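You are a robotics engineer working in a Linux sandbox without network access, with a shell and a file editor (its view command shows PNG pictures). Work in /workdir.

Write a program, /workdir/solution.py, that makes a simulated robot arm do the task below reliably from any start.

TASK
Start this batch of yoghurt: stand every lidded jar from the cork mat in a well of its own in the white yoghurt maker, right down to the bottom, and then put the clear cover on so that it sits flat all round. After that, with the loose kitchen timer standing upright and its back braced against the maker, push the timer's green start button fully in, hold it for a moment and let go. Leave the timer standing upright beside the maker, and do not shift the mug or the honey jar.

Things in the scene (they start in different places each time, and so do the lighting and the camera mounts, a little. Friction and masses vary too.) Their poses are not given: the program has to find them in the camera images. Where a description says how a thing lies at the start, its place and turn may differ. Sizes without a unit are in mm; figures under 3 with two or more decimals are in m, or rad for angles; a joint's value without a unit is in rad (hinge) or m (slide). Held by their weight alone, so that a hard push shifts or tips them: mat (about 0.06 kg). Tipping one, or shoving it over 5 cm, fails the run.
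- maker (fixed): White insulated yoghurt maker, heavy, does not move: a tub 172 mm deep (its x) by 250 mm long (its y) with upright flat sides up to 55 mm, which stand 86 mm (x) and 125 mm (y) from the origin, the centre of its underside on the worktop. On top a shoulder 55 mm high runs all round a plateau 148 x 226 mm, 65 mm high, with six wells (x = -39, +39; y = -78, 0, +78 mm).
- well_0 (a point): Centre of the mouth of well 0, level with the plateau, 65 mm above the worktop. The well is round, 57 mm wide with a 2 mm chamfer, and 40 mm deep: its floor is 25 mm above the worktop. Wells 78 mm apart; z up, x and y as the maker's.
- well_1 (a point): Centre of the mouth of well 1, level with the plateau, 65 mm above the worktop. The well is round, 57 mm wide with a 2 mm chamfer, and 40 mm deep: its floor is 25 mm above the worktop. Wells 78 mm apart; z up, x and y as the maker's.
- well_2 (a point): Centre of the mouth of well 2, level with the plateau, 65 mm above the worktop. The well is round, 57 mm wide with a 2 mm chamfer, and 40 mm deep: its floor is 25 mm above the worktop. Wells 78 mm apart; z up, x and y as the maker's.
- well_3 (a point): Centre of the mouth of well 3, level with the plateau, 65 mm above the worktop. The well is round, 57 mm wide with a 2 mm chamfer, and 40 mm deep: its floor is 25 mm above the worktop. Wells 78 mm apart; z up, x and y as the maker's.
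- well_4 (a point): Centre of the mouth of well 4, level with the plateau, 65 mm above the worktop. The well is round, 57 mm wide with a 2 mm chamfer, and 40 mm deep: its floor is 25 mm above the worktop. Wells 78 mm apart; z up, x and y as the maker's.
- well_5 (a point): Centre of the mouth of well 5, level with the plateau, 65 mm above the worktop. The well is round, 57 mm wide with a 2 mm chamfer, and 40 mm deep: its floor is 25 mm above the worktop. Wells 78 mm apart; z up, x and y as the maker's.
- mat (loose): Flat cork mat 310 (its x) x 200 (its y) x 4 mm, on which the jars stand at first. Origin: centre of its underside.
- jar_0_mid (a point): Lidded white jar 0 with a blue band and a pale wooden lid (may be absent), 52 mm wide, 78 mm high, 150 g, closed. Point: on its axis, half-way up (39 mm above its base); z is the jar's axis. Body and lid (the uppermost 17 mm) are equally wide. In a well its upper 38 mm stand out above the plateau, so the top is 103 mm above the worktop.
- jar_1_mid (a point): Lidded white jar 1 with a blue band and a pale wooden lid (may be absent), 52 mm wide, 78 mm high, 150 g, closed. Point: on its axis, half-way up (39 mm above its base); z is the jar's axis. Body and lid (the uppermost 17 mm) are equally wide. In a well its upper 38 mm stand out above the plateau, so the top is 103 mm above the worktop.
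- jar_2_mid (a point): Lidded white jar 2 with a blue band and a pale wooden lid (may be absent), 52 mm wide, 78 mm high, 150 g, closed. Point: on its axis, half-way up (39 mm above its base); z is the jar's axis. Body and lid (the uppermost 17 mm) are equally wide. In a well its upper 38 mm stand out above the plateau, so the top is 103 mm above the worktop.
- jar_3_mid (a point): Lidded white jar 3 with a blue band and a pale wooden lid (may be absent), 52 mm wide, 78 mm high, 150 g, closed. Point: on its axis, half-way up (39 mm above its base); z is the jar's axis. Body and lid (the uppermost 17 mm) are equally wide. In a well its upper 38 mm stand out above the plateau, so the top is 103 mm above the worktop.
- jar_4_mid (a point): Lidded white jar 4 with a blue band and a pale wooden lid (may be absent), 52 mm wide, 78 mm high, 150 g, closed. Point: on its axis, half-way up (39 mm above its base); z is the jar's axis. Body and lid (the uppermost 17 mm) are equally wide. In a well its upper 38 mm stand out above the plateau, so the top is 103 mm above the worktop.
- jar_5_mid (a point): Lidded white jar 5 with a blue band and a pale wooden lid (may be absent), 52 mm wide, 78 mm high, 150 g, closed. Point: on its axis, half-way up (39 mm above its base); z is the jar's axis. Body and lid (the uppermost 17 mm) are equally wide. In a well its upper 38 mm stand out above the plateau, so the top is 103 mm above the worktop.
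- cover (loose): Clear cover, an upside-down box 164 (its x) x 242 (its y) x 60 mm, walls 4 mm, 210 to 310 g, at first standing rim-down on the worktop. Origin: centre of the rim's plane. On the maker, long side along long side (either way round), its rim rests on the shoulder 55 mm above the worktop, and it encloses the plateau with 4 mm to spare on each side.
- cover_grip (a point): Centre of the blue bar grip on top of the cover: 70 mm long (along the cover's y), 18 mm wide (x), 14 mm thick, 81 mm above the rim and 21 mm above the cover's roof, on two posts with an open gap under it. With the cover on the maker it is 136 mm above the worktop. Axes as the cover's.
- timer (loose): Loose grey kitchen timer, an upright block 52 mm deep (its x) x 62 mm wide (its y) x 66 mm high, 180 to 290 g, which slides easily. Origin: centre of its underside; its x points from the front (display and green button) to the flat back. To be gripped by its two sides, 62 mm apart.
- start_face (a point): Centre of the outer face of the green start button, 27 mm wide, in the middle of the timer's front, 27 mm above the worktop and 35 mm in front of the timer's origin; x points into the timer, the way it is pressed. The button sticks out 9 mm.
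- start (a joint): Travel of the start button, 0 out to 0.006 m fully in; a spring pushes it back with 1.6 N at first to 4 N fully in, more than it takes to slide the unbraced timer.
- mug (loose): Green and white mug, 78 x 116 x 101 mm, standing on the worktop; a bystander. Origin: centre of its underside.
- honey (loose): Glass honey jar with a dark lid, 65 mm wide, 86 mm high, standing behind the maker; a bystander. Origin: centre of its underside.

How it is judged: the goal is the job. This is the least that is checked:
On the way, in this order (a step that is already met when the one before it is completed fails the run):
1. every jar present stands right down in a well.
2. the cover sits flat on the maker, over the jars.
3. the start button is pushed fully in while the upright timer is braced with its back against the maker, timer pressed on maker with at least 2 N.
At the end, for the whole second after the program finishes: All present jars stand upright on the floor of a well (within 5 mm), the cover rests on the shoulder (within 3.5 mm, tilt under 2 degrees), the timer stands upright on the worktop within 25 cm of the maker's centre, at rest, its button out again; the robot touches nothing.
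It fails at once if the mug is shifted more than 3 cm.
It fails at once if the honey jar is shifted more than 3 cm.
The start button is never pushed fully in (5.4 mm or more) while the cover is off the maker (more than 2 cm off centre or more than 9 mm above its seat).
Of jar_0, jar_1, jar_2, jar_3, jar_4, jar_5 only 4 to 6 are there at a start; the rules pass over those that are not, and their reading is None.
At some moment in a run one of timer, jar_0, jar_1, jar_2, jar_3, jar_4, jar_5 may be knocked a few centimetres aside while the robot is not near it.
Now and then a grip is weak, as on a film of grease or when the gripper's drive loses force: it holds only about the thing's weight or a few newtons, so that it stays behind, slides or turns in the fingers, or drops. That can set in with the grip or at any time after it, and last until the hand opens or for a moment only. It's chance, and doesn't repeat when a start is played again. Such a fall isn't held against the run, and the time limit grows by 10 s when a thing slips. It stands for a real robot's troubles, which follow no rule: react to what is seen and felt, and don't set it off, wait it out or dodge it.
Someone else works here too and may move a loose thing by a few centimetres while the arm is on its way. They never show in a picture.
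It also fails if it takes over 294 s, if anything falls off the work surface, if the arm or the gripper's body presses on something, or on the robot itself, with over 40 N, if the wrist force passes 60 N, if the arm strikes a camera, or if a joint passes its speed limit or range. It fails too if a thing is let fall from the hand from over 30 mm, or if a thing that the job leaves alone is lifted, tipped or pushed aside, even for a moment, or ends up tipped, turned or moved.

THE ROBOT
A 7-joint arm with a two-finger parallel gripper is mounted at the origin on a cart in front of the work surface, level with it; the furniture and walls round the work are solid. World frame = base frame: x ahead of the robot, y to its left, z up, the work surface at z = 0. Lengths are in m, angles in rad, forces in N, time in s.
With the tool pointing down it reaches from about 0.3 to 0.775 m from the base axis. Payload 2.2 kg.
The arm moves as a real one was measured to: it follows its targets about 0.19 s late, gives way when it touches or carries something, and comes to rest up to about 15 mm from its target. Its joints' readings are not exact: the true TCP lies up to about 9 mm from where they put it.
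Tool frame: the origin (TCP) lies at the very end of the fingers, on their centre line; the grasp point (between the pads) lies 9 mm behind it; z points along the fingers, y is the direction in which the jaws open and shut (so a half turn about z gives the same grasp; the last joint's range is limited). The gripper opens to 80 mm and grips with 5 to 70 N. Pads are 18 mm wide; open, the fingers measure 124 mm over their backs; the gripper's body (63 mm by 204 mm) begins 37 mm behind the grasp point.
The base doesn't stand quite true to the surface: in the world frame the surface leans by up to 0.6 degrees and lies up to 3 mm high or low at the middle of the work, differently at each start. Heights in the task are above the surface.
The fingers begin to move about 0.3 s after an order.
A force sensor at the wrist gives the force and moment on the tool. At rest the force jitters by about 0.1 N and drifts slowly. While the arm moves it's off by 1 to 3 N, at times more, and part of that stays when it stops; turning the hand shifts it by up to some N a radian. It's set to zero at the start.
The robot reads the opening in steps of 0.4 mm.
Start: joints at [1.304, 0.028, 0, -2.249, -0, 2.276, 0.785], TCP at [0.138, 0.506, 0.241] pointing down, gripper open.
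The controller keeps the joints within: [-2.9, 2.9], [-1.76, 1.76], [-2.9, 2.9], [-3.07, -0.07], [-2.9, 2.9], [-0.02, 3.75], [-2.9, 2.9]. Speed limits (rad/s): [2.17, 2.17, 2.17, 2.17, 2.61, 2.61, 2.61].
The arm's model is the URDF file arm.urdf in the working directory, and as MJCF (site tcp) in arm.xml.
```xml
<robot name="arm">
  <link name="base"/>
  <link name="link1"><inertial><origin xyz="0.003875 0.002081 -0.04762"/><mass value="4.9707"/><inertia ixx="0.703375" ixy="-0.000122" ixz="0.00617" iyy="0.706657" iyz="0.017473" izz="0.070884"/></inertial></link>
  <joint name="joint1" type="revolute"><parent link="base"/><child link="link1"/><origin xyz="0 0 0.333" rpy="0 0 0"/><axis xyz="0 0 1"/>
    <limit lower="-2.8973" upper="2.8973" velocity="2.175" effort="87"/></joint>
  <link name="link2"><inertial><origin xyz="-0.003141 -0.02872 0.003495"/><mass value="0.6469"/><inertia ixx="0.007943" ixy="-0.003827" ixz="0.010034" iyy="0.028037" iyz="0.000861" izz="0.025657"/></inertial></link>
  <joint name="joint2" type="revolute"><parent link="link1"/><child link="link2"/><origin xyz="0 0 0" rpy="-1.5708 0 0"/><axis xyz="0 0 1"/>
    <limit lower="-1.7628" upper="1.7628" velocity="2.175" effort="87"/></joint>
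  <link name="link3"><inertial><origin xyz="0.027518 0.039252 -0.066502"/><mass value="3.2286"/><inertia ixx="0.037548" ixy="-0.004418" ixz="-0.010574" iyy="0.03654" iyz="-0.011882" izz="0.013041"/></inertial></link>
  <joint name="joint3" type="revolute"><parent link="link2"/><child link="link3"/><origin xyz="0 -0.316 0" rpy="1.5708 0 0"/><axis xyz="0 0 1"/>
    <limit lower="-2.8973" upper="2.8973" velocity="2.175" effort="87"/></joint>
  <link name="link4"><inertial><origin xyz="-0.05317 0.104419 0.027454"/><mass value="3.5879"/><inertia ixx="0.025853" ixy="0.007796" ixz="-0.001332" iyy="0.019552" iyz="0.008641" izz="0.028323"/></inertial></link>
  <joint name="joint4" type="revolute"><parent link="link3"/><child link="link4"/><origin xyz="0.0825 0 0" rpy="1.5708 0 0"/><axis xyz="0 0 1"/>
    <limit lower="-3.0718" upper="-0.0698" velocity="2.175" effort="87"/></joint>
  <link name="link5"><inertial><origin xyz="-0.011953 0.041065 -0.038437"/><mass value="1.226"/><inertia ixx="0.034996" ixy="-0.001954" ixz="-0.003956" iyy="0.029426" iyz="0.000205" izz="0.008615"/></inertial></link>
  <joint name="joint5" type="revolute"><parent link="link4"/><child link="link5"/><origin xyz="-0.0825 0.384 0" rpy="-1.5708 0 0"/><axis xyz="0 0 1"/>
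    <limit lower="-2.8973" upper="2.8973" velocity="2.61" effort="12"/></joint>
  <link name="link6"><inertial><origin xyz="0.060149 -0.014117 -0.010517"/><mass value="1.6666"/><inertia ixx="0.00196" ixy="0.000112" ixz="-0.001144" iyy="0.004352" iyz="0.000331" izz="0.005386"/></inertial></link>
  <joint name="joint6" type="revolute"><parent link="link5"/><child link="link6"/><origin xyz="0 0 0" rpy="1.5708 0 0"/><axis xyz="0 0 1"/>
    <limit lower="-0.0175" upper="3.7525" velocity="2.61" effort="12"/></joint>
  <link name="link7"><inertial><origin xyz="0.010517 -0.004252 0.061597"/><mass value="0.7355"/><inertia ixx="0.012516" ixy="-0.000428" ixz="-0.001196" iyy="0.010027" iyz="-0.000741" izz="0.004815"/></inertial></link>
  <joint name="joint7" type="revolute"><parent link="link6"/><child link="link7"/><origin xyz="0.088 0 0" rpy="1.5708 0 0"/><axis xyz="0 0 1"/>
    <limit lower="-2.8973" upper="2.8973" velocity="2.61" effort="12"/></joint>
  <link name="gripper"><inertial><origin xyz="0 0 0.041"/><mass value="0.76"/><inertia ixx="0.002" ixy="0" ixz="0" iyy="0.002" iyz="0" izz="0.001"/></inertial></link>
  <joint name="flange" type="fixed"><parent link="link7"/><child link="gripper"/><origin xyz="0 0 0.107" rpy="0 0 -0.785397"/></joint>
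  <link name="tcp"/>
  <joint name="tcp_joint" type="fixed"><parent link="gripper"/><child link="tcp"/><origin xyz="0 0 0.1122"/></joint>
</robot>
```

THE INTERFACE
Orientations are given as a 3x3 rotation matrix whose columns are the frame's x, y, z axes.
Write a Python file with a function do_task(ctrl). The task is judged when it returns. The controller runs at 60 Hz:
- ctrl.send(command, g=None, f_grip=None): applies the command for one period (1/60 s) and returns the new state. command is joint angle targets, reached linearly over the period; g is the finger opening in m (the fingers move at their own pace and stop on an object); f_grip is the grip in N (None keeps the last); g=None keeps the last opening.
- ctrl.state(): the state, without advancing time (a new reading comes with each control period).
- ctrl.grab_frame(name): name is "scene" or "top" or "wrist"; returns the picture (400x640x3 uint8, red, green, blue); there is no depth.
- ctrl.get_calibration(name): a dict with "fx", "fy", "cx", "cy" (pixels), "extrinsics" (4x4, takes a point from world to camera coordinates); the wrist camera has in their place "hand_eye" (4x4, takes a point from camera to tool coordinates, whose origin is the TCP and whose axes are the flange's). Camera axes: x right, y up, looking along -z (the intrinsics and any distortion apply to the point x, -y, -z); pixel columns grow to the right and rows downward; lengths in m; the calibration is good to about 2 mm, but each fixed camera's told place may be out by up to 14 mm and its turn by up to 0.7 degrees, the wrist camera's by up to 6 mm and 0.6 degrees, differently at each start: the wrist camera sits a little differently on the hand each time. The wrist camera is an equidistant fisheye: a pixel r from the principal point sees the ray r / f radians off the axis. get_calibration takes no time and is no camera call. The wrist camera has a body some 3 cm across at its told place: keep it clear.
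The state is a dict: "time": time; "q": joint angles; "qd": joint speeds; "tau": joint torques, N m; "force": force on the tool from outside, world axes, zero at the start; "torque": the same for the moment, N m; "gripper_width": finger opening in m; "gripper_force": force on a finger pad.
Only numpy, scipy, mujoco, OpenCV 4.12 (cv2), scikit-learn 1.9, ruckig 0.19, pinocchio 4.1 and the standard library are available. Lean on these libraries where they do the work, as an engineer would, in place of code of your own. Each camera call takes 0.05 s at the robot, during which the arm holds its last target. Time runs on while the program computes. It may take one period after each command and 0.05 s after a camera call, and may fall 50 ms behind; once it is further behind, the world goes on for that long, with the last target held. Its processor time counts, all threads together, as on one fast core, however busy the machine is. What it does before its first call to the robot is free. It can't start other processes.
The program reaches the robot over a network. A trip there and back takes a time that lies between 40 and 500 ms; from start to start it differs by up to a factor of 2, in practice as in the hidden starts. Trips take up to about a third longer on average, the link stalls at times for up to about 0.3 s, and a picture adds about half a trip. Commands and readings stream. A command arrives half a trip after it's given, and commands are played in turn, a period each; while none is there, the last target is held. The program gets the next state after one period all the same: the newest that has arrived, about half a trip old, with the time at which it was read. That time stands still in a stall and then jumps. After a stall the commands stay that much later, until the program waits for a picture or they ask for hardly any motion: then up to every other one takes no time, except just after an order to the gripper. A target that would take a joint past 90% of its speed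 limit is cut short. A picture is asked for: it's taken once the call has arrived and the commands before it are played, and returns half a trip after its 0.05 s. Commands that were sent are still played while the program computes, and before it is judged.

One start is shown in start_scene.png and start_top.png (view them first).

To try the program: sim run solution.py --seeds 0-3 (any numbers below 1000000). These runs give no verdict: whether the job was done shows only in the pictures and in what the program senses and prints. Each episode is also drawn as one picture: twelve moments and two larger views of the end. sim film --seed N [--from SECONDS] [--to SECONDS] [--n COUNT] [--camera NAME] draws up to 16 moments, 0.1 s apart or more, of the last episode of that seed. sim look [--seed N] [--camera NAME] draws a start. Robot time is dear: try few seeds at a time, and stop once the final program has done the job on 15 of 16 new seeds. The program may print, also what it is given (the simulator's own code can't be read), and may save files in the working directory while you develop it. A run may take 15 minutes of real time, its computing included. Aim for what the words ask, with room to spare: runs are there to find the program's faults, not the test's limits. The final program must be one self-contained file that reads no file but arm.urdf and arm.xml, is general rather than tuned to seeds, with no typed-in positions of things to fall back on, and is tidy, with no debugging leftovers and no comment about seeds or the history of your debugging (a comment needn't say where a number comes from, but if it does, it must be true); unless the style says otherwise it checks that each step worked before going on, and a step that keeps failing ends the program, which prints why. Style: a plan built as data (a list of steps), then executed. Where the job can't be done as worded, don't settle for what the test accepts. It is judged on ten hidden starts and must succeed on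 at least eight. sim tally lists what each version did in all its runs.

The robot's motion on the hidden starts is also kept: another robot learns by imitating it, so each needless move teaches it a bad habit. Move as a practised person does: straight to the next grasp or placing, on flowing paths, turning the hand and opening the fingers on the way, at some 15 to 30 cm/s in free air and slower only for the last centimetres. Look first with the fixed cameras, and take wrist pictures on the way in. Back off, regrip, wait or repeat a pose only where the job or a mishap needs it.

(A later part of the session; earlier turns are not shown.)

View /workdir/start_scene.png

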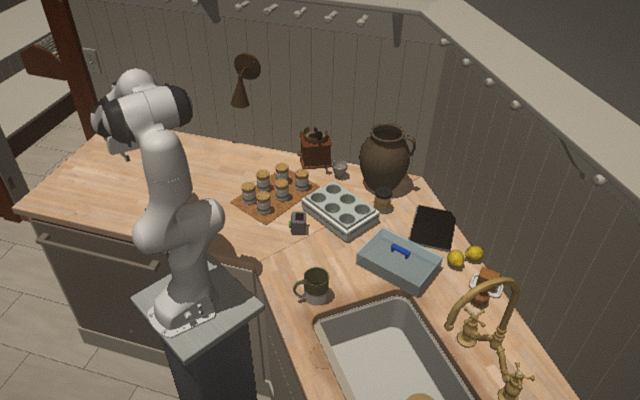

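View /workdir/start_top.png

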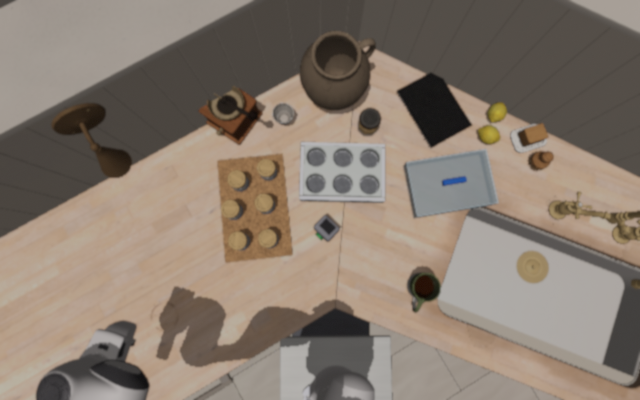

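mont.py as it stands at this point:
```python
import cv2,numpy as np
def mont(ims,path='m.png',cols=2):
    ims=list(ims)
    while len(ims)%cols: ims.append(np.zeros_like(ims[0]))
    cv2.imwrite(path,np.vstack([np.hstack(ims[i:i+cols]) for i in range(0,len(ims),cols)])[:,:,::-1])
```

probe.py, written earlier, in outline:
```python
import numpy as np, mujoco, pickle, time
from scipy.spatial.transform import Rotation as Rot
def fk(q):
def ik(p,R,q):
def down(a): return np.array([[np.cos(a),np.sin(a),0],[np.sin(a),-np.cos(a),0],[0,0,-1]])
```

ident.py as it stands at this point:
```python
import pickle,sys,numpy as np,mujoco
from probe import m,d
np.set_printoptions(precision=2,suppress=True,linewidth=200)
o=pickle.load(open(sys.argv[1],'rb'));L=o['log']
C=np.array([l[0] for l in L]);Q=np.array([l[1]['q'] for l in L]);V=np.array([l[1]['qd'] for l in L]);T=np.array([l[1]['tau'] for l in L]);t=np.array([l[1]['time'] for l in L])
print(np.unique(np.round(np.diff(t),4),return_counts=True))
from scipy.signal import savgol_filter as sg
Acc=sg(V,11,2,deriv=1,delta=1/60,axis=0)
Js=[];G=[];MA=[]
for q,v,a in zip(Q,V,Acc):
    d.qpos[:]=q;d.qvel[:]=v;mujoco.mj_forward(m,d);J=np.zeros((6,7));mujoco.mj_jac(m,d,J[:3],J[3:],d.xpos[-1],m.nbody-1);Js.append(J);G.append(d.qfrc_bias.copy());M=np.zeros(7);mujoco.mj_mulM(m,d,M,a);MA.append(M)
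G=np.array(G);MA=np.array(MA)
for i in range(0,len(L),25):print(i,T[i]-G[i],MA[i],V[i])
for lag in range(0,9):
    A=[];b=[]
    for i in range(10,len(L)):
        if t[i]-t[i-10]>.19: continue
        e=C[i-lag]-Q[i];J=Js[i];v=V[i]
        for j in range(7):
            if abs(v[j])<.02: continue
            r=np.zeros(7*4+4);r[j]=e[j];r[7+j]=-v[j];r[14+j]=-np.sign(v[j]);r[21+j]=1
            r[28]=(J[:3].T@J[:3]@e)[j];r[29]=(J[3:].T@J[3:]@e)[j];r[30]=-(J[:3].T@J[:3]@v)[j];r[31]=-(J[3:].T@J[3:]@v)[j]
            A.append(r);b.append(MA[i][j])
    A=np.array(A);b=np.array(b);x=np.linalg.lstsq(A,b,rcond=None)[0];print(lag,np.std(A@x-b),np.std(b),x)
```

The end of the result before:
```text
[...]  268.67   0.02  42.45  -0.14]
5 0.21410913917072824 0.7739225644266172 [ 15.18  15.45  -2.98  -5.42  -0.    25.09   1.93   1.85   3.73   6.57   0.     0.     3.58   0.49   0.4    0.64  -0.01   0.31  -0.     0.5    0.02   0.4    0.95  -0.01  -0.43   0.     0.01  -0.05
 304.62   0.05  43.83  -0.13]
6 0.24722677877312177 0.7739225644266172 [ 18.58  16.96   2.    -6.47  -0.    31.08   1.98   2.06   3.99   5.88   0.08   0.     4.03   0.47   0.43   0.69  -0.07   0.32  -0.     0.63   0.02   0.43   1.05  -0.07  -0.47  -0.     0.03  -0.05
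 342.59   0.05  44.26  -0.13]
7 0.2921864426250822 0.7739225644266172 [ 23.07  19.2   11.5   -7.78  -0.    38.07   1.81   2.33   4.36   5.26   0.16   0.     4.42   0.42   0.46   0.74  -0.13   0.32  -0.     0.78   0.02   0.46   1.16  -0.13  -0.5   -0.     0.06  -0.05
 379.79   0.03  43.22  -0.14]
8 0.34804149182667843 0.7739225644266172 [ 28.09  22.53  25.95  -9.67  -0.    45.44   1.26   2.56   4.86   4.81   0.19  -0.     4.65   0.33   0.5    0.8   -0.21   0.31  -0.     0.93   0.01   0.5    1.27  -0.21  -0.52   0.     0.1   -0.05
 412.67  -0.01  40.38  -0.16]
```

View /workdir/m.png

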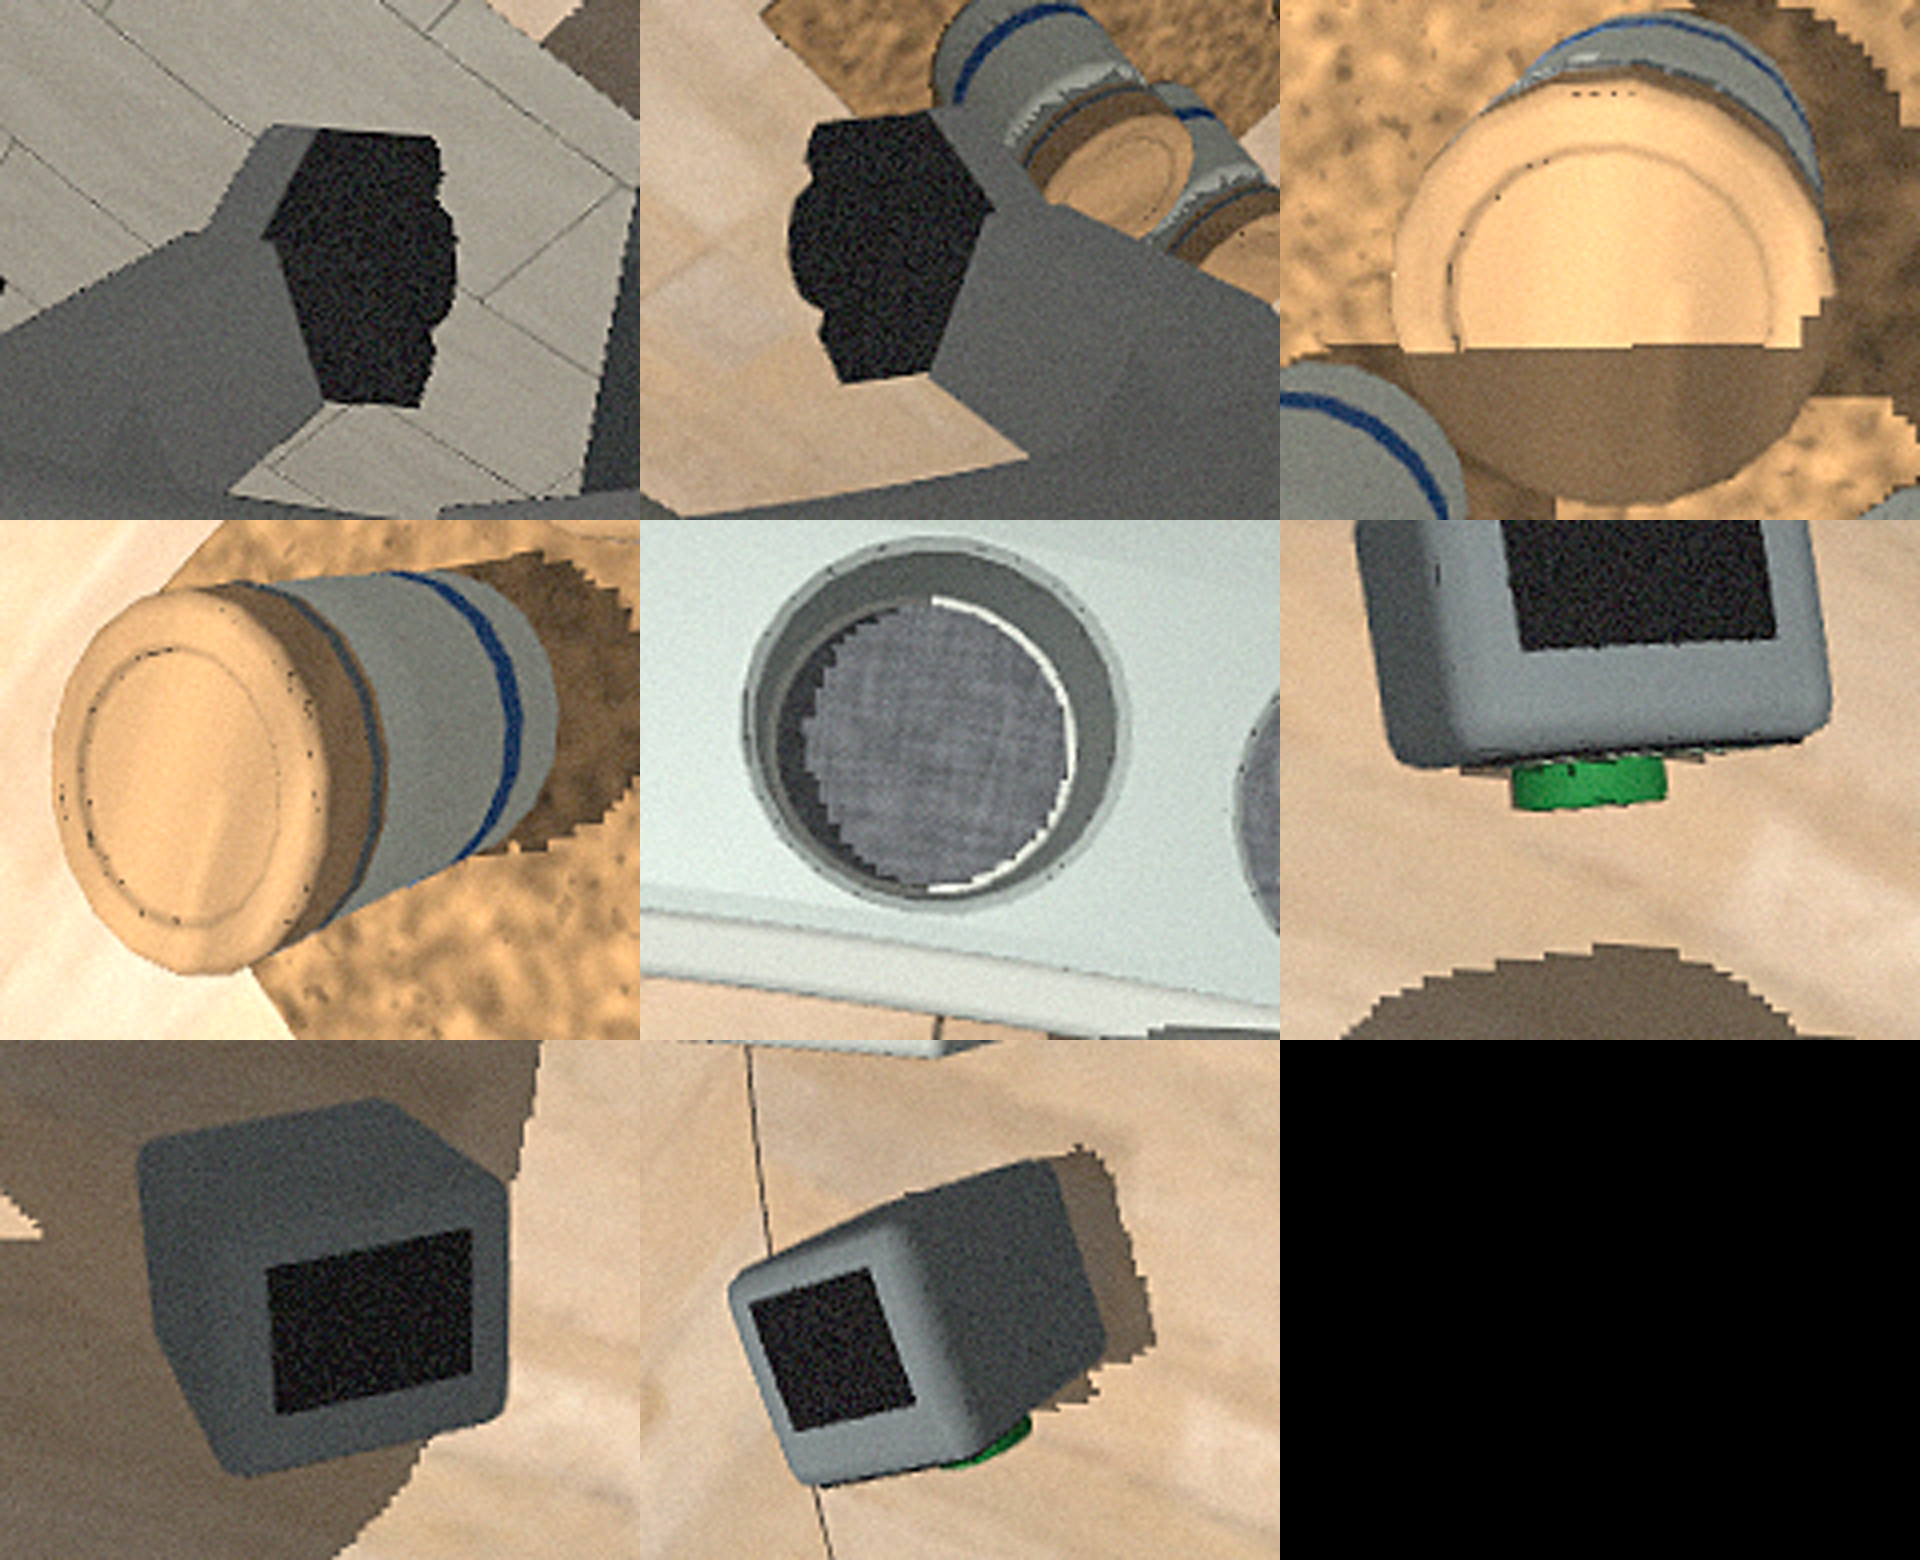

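```bash
cd /workdir; mkdir -p starts; cat > snap.py <<'E'
import pickle,os,time
def do_task(c):
    o={'cal':{n:c.get_calibration(n) for n in('top','scene','wrist')}}
    for n in('top','scene','wrist'): o[n]=c.grab_frame(n)
    o['s']=c.state(); name='starts/%d.pk'%int(o['cal']['top']['fx']*1e6); print(name,o['s']['time'],o['s']['gripper_width'])
    pickle.dump(o,open(name,'wb'))
E
time sim run snap.py --seeds 0,3,4,7,10,12,14,18,20,23,24,25,27,30,32,33 > snap.log; grep -E "^seed.*ran|starts/" snap.log | paste - - | awk '{print $2,$6,$7,$8; sub(":","",$2); system("mv "$6" starts/s"$2".pk")}'; ls starts
python -c "
import pickle,glob,numpy as np;from mont import *
np.set_printoptions(precision=4,suppress=True,linewidth=200)
fs=sorted(glob.glob('starts/s*.pk'));O=[pickle.load(open(f,'rb')) for f in fs]
for f,o in zip(fs,O):print(f,o['cal']['wrist']['hand_eye'][:3,3],o['cal']['wrist']['hand_eye'][:3,2],round(o['cal']['wrist']['fx'],1),round(o['cal']['wrist']['cx'],1),np.linalg.inv(o['cal']['top']['extrinsics'])[:3,3],np.linalg.inv(o['cal']['scene']['extrinsics'])[:3,3])
mont([cv2.resize(o['scene'][120:320,170:490],None,fx=1.5,fy=1.5) for o in O],cols=4);mont([cv2.resize(o['wrist'],None,fx=.75,fy=.75) for o in O],'m2.png',cols=4)"
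```

View /workdir/m.png

View /workdir/m2.png

```text
0: starts/462826561.pk 0.3583 0.08058
3: starts/462826561.pk 0.3333 0.08058
4: starts/462826561.pk 0.4417 0.08058
7: starts/462826561.pk 0.4833 0.08058
10: starts/462826561.pk 0.3333 0.08058
12: starts/462826561.pk 0.35 0.08058
14: starts/462826561.pk 0.375 0.08058
18: starts/462826561.pk 0.475 0.08058
20: starts/462826561.pk 0.4083 0.08058
23: starts/462826561.pk 0.4833 0.08058
24: starts/462826561.pk 0.3917 0.08058
25: starts/462826561.pk 0.5167 0.08058
27: starts/462826561.pk 0.45 0.08058
30: starts/462826561.pk 0.525 0.08058
32: starts/462826561.pk 0.35 0.08058
33: starts/462826561.pk 0.35 0.08058
s0.pk
starts/s0.pk [ 0.0713 -0.0023 -0.0917] [ 0.3322 -0.0005 -0.9432] 339.4 319.7 [0.3684 0.0159 1.3987] [-0.4746 -1.0183  1.3177]

real	0m30.517s
user	0m0.029s
sys	0m0.011s
mv: cannot stat 'starts/462826561.pk': No such file or directory
mv: cannot stat 'starts/462826561.pk': No such file or directory
mv: cannot stat 'starts/462826561.pk': No such file or directory
mv: cannot stat 'starts/462826561.pk': No such file or directory
mv: cannot stat 'starts/462826561.pk': No such file or directory
mv: cannot stat 'starts/462826561.pk': No such file or directory
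mv: cannot stat 'starts/462826561.pk': No such file or directory
mv: cannot stat 'starts/462826561.pk': No such file or directory
mv: cannot stat 'starts/462826561.pk': No such file or directory
mv: cannot stat 'starts/462826561.pk': No such file or directory
mv: cannot stat 'starts/462826561.pk': No such file or directory
mv: cannot stat 'starts/462826561.pk': No such file or directory
mv: cannot stat 'starts/462826561.pk': No such file or directory
mv: cannot stat 'starts/462826561.pk': No such file or directory
mv: cannot stat 'starts/462826561.pk': No such file or directory
```

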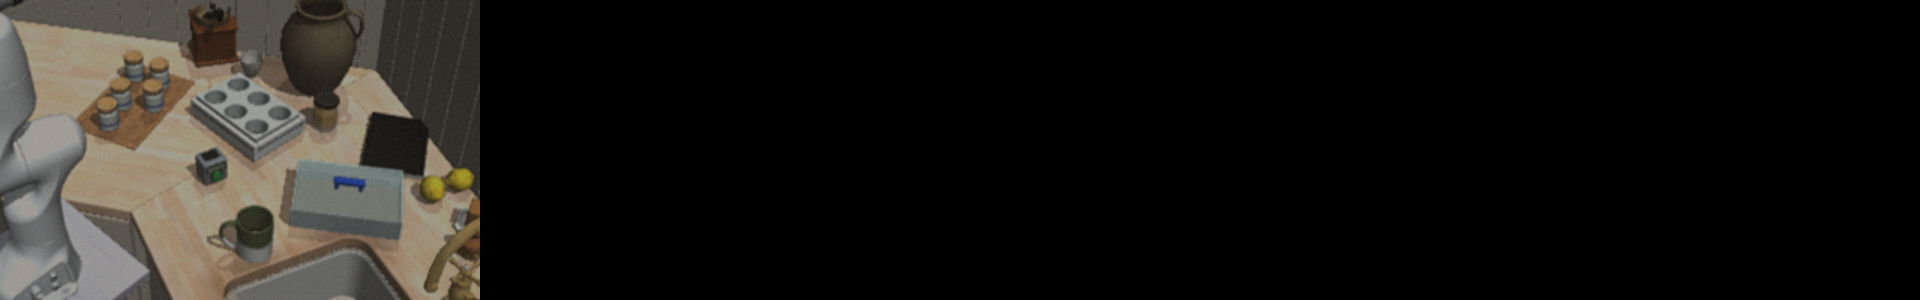

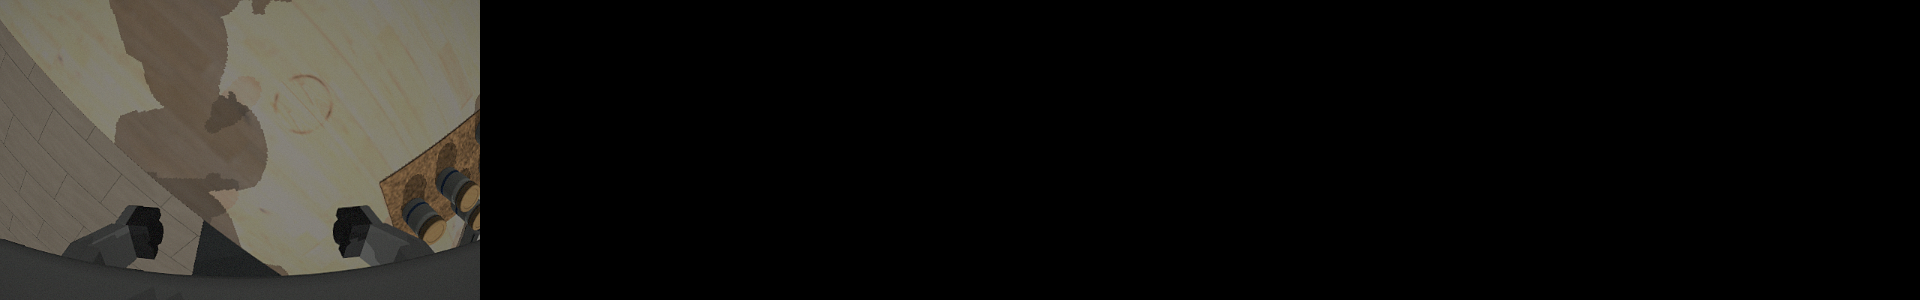

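```bash
cd /workdir; rm starts/*; sed -i "s/int(o\['cal'\]\['top'\]\['fx'\]\*1e6)/int(o['top'].sum())/" snap.py
sim run snap.py --seeds 0,3,4,7,10,12,14,18,20,23,24,25,27,30,32,33 > snap.log; grep -E "^seed.*ran|starts/" snap.log | paste - - | awk '{sub(":","",$2); system("mv "$6" starts/s"$2".pk")}'; ls starts
python -c "
import pickle,glob,numpy as np;from mont import *
np.set_printoptions(precision=4,suppress=True,linewidth=200)
fs=sorted(glob.glob('starts/s*.pk'));O=[pickle.load(open(f,'rb')) for f in fs]
for f,o in zip(fs,O):print(f,o['cal']['wrist']['hand_eye'][:3,3],o['cal']['wrist']['hand_eye'][:3,2],round(o['cal']['wrist']['fx'],1),round(o['cal']['wrist']['cx'],1),np.linalg.inv(o['cal']['top']['extrinsics'])[:3,3],np.linalg.inv(o['cal']['scene']['extrinsics'])[:3,3])
mont([cv2.resize(o['scene'][120:320,170:490],None,fx=1.5,fy=1.5) for o in O],cols=4);mont([cv2.resize(o['wrist'],None,fx=.75,fy=.75) for o in O],'m2.png',cols=4)"
```

View /workdir/m.png

View /workdir/m2.png

```text
s0.pk
s10.pk
s12.pk
s14.pk
s18.pk
s20.pk
s23.pk
s24.pk
s25.pk
s27.pk
s3.pk
s30.pk
s32.pk
s33.pk
s4.pk
s7.pk
starts/s0.pk [ 0.0713 -0.0023 -0.0917] [ 0.3322 -0.0005 -0.9432] 339.4 319.7 [0.3629 0.0353 1.3822] [-0.4666 -1.041   1.2987]
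starts/s10.pk [ 0.0713 -0.0023 -0.0917] [ 0.3322 -0.0005 -0.9432] 339.4 319.7 [0.356  0.0173 1.4035] [-0.4712 -1.0103  1.3031]
starts/s12.pk [ 0.0713 -0.0023 -0.0917] [ 0.3322 -0.0005 -0.9432] 339.4 319.7 [0.3245 0.031  1.3987] [-0.4606 -1.0058  1.3092]
starts/s14.pk [ 0.0713 -0.0023 -0.0917] [ 0.3322 -0.0005 -0.9432] 339.4 319.7 [0.3255 0.039  1.3697] [-0.4695 -1.0069  1.2948]
starts/s18.pk [ 0.0713 -0.0023 -0.0917] [ 0.3322 -0.0005 -0.9432] 339.4 319.7 [0.3185 0.0161 1.3876] [-0.4703 -1.0202  1.3054]
starts/s20.pk [ 0.0713 -0.0023 -0.0917] [ 0.3322 -0.0005 -0.9432] 339.4 319.7 [0.3552 0.0462 1.4012] [-0.4871 -1.0162  1.2995]
starts/s23.pk [ 0.0713 -0.0023 -0.0917] [ 0.3322 -0.0005 -0.9432] 339.4 319.7 [0.3341 0.0339 1.4006] [-0.48   -1.0275  1.3077]
starts/s24.pk [ 0.0713 -0.0023 -0.0917] [ 0.3322 -0.0005 -0.9432] 339.4 319.7 [0.3431 0.0257 1.3747] [-0.4757 -1.0137  1.2781]
starts/s25.pk [ 0.0713 -0.0023 -0.0917] [ 0.3322 -0.0005 -0.9432] 339.4 319.7 [0.347  0.0474 1.3877] [-0.4681 -1.0299  1.2995]
starts/s27.pk [ 0.0713 -0.0023 -0.0917] [ 0.3322 -0.0005 -0.9432] 339.4 319.7 [0.3395 0.0237 1.4083] [-0.4608 -0.9991  1.2943]
starts/s3.pk [ 0.0713 -0.0023 -0.0917] [ 0.3322 -0.0005 -0.9432] 339.4 319.7 [0.3463 0.02   1.3954] [-0.4748 -1.0179  1.2919]
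starts/s30.pk [ 0.0713 -0.0023 -0.0917] [ 0.3322 -0.0005 -0.9432] 339.4 319.7 [0.3081 0.034  1.3842] [-0.4769 -1.0022  1.3219]
starts/s32.pk [ 0.0713 -0.0023 -0.0917] [ 0.3322 -0.0005 -0.9432] 339.4 319.7 [0.3449 0.0467 1.3972] [-0.4649 -1.0244  1.3002]
starts/s33.pk [ 0.0713 -0.0023 -0.0917] [ 0.3322 -0.0005 -0.9432] 339.4 319.7 [0.3684 0.0159 1.3987] [-0.4746 -1.0183  1.3177]
starts/s4.pk [ 0.0713 -0.0023 -0.0917] [ 0.3322 -0.0005 -0.9432] 339.4 319.7 [0.3644 0.0348 1.3658] [-0.4484 -1.0034  1.3363]
starts/s7.pk [ 0.0713 -0.0023 -0.0917] [ 0.3322 -0.0005 -0.9432] 339.4 319.7 [0.3454 0.0289 1.368 ] [-0.4889 -1.031   1.2818]
```

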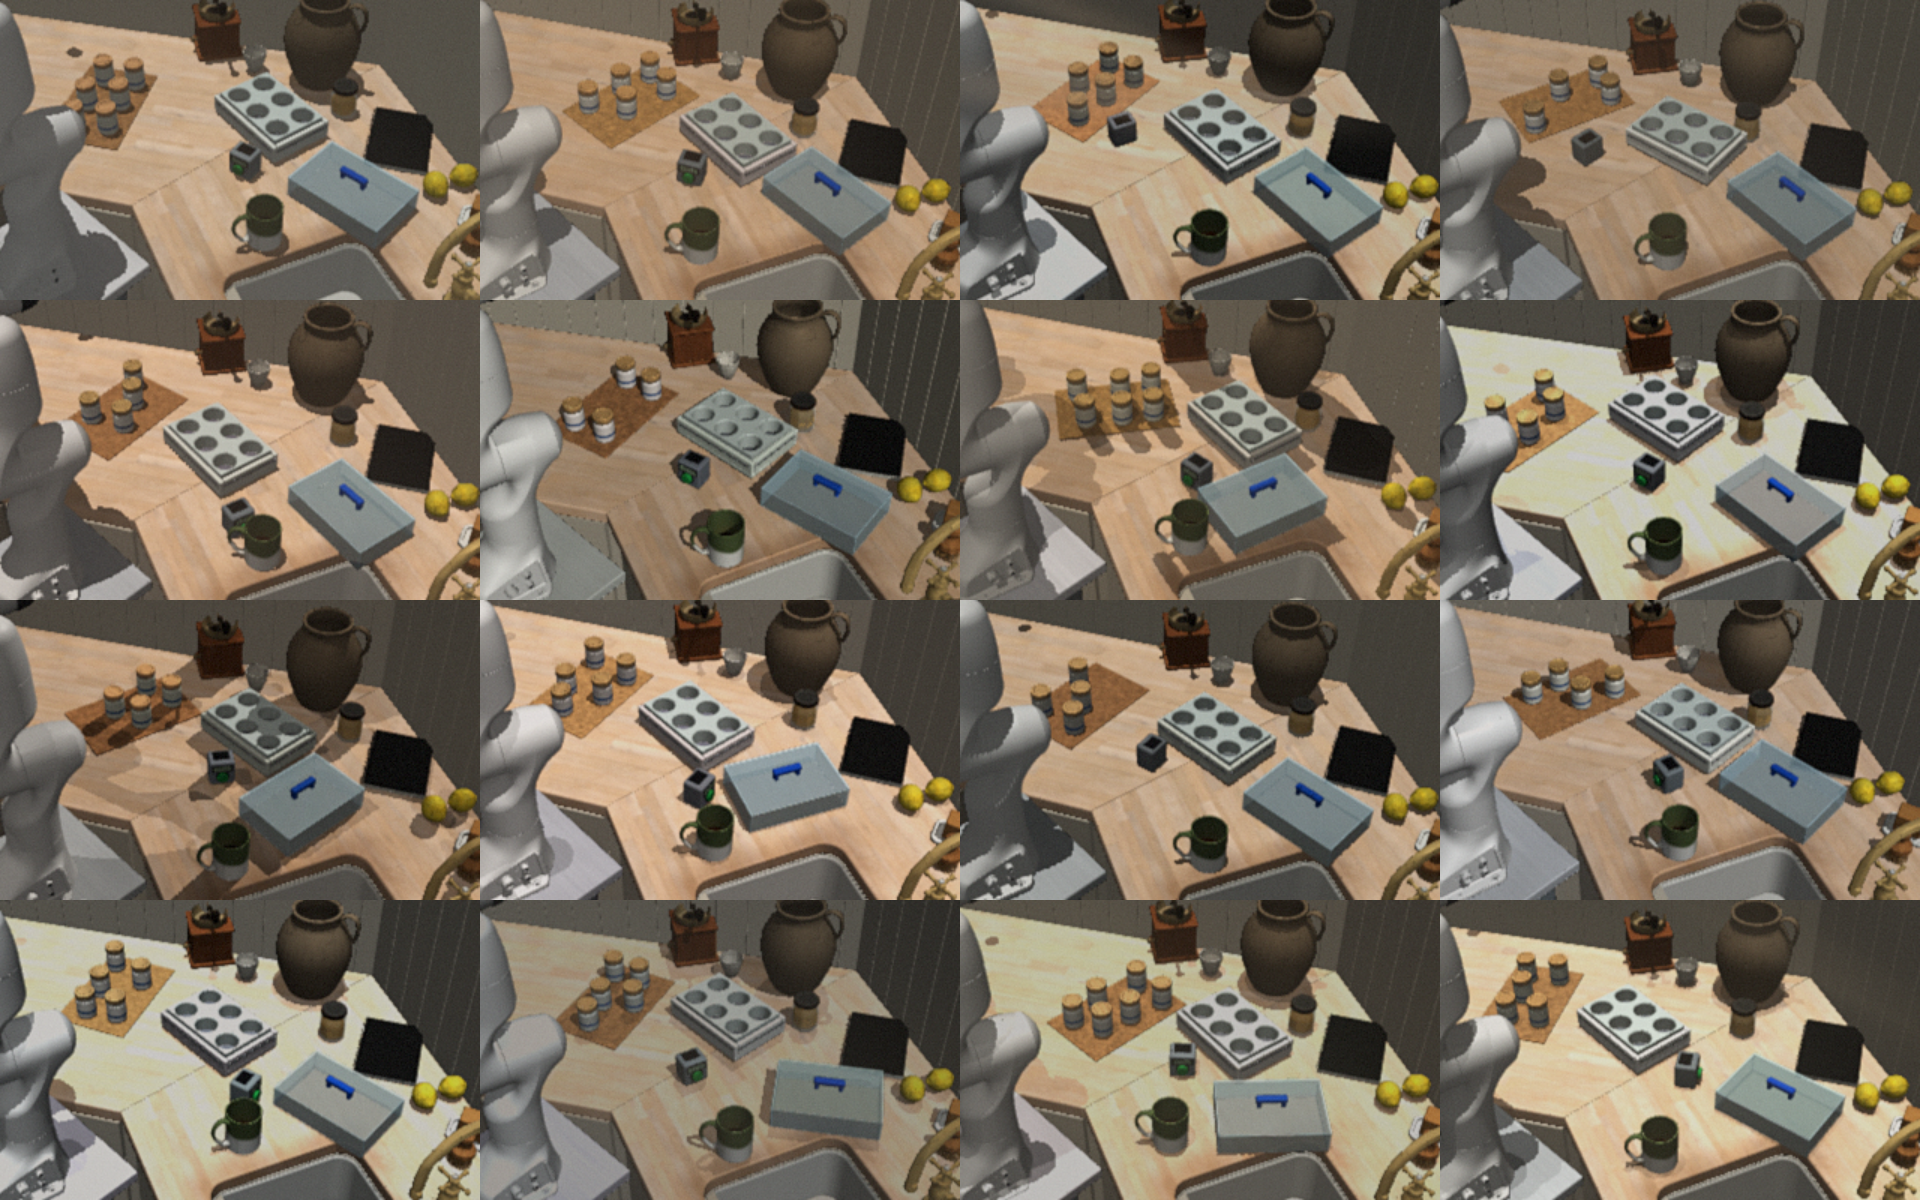

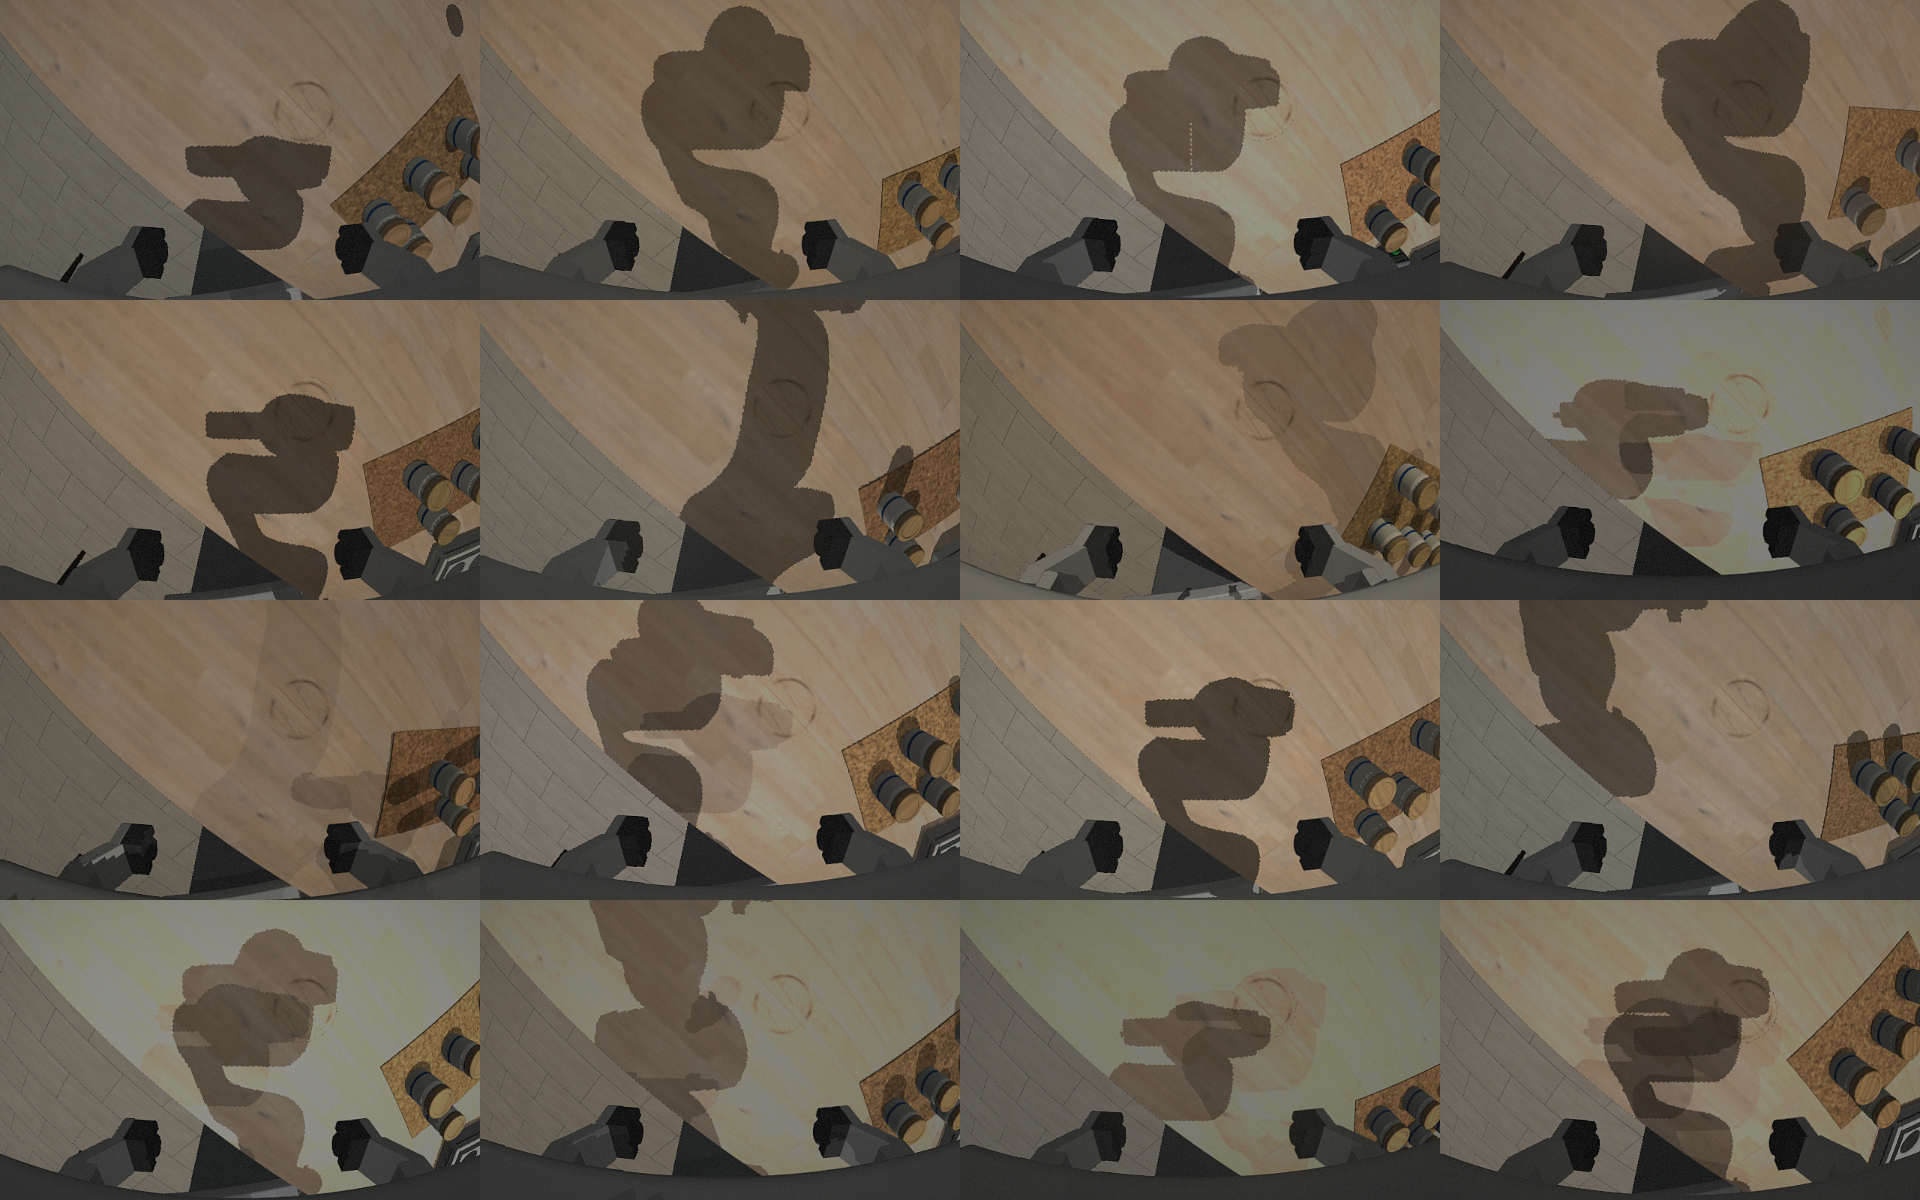

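```bash
cd /workdir; cat > probe2.py <<'E'
import numpy as np, pickle
from probe import fk,ik,down,Rot
def do_task(c):
    out={'cal':{n:c.get_calibration(n) for n in('top','scene','wrist')},'fr':[],'log':[]}
    q=np.array(c.state()['q']); p,R=fk(q)
    out['fr'].append(('wrist',c.grab_frame('wrist'),c.state()))
    def go(P,a,tilt=0,roll=0,v=.22,g=None,snap=True,wait=35):
        nonlocal q,p,R
        P=np.array(P);R1=down(a)@Rot.from_euler('yx',[tilt,roll]).as_matrix();w=Rot.from_matrix(R1@R.T).as_rotvec()
        N=int(60*max(.8,np.linalg.norm(P-p)/v,np.linalg.norm(w)/.9))
        for i in range(N+wait):
            u=min(1,(i+1)/N); u=u**3*(10-15*u+6*u*u)
            q=ik(p+(P-p)*u,Rot.from_rotvec(w*u).as_matrix()@R,q); s=c.send(q,g); out['log'].append((q.copy(),s))
            if np.linalg.norm(s['force'])>14 and P[2]<.01:
                print('touch',fk(s['q'])[0],fk(q)[0],s['force']);p,R=fk(q);break
        else: p,R=P,R1
        if snap: out['fr'].append(('wrist',c.grab_frame('wrist'),c.state()))
    go((.42,.27,.24),1.2);go((.44,.30,.13),.8);go((.40,.25,.13),0)
    go((.60,-.03,.20),0);go((.62,-.04,.13),0);go((.62,-.04,.16),-1.4);go((.62,-.04,.16),1.4);go((.62,-.04,.17),2.8)
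    go((.62,-.04,.17),1.4,.45);go((.62,-.04,.17),0,.45);go((.58,-.04,.17),0,-.35);go((.6,-.04,.19),0,0,.45);go((.6,-.04,.19),0,0,-.45)
    go((.56,-.36,.15),1.5);go((.56,-.36,.15),0);go((.48,-.1,.13),0);go((.48,-.1,.12),1.4);go((.44,-.1,.12),0,.35);go((.40,-.1,.10),0,.7,g=0)
    go((.38,-.02,.03),0,snap=False);go((.38,-.02,-.035),0,v=.025,wait=0);go((.38,-.02,.1),0)
    pickle.dump(out,open('data/c0.pk','wb'))
E
sim run probe2.py --seeds 0;python -c "
import pickle;from mont import *
o=pickle.load(open('data/c0.pk','rb'));mont([cv2.resize(f[1],None,fx=.75,fy=.75) for f in o['fr'][1:21]],cols=4)"; python ident.py data/c0.pk | tail -18
```

View /workdir/m.png

```text
seed 0: stopped at 0.00 s: the program stopped with an error, or used up its computing time (0.0 s)
  peaks (forces smoothed over 0.04 s; joint_speed as a share of its limit): {'wrist_N': 0.0, 'joint_speed': 0.0}
  printed:
    Traceback (most recent call last):
      File "/workdir/probe2.py", line 2, in <module>
        from probe import fk,ik,down,Rot
    ModuleNotFoundError: No module named 'probe'
1 run
Traceback (most recent call last):
  File "<string>", line 3, in <module>
    o=pickle.load(open('data/c0.pk','rb'));mont([cv2.resize(f[1],None,fx=.75,fy=.75) for f in o['fr'][1:21]],cols=4)
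                  ~~~~^^^^^^^^^^^^^^^^^^^
FileNotFoundError: [Errno 2] No such file or directory: 'data/c0.pk'
Traceback (most recent call last):
  File "/workdir/ident.py", line 4, in <module>
    o=pickle.load(open(sys.argv[1],'rb'));L=o['log']
                  ~~~~^^^^^^^^^^^^^^^^^^
FileNotFoundError: [Errno 2] No such file or directory: 'data/c0.pk'
```

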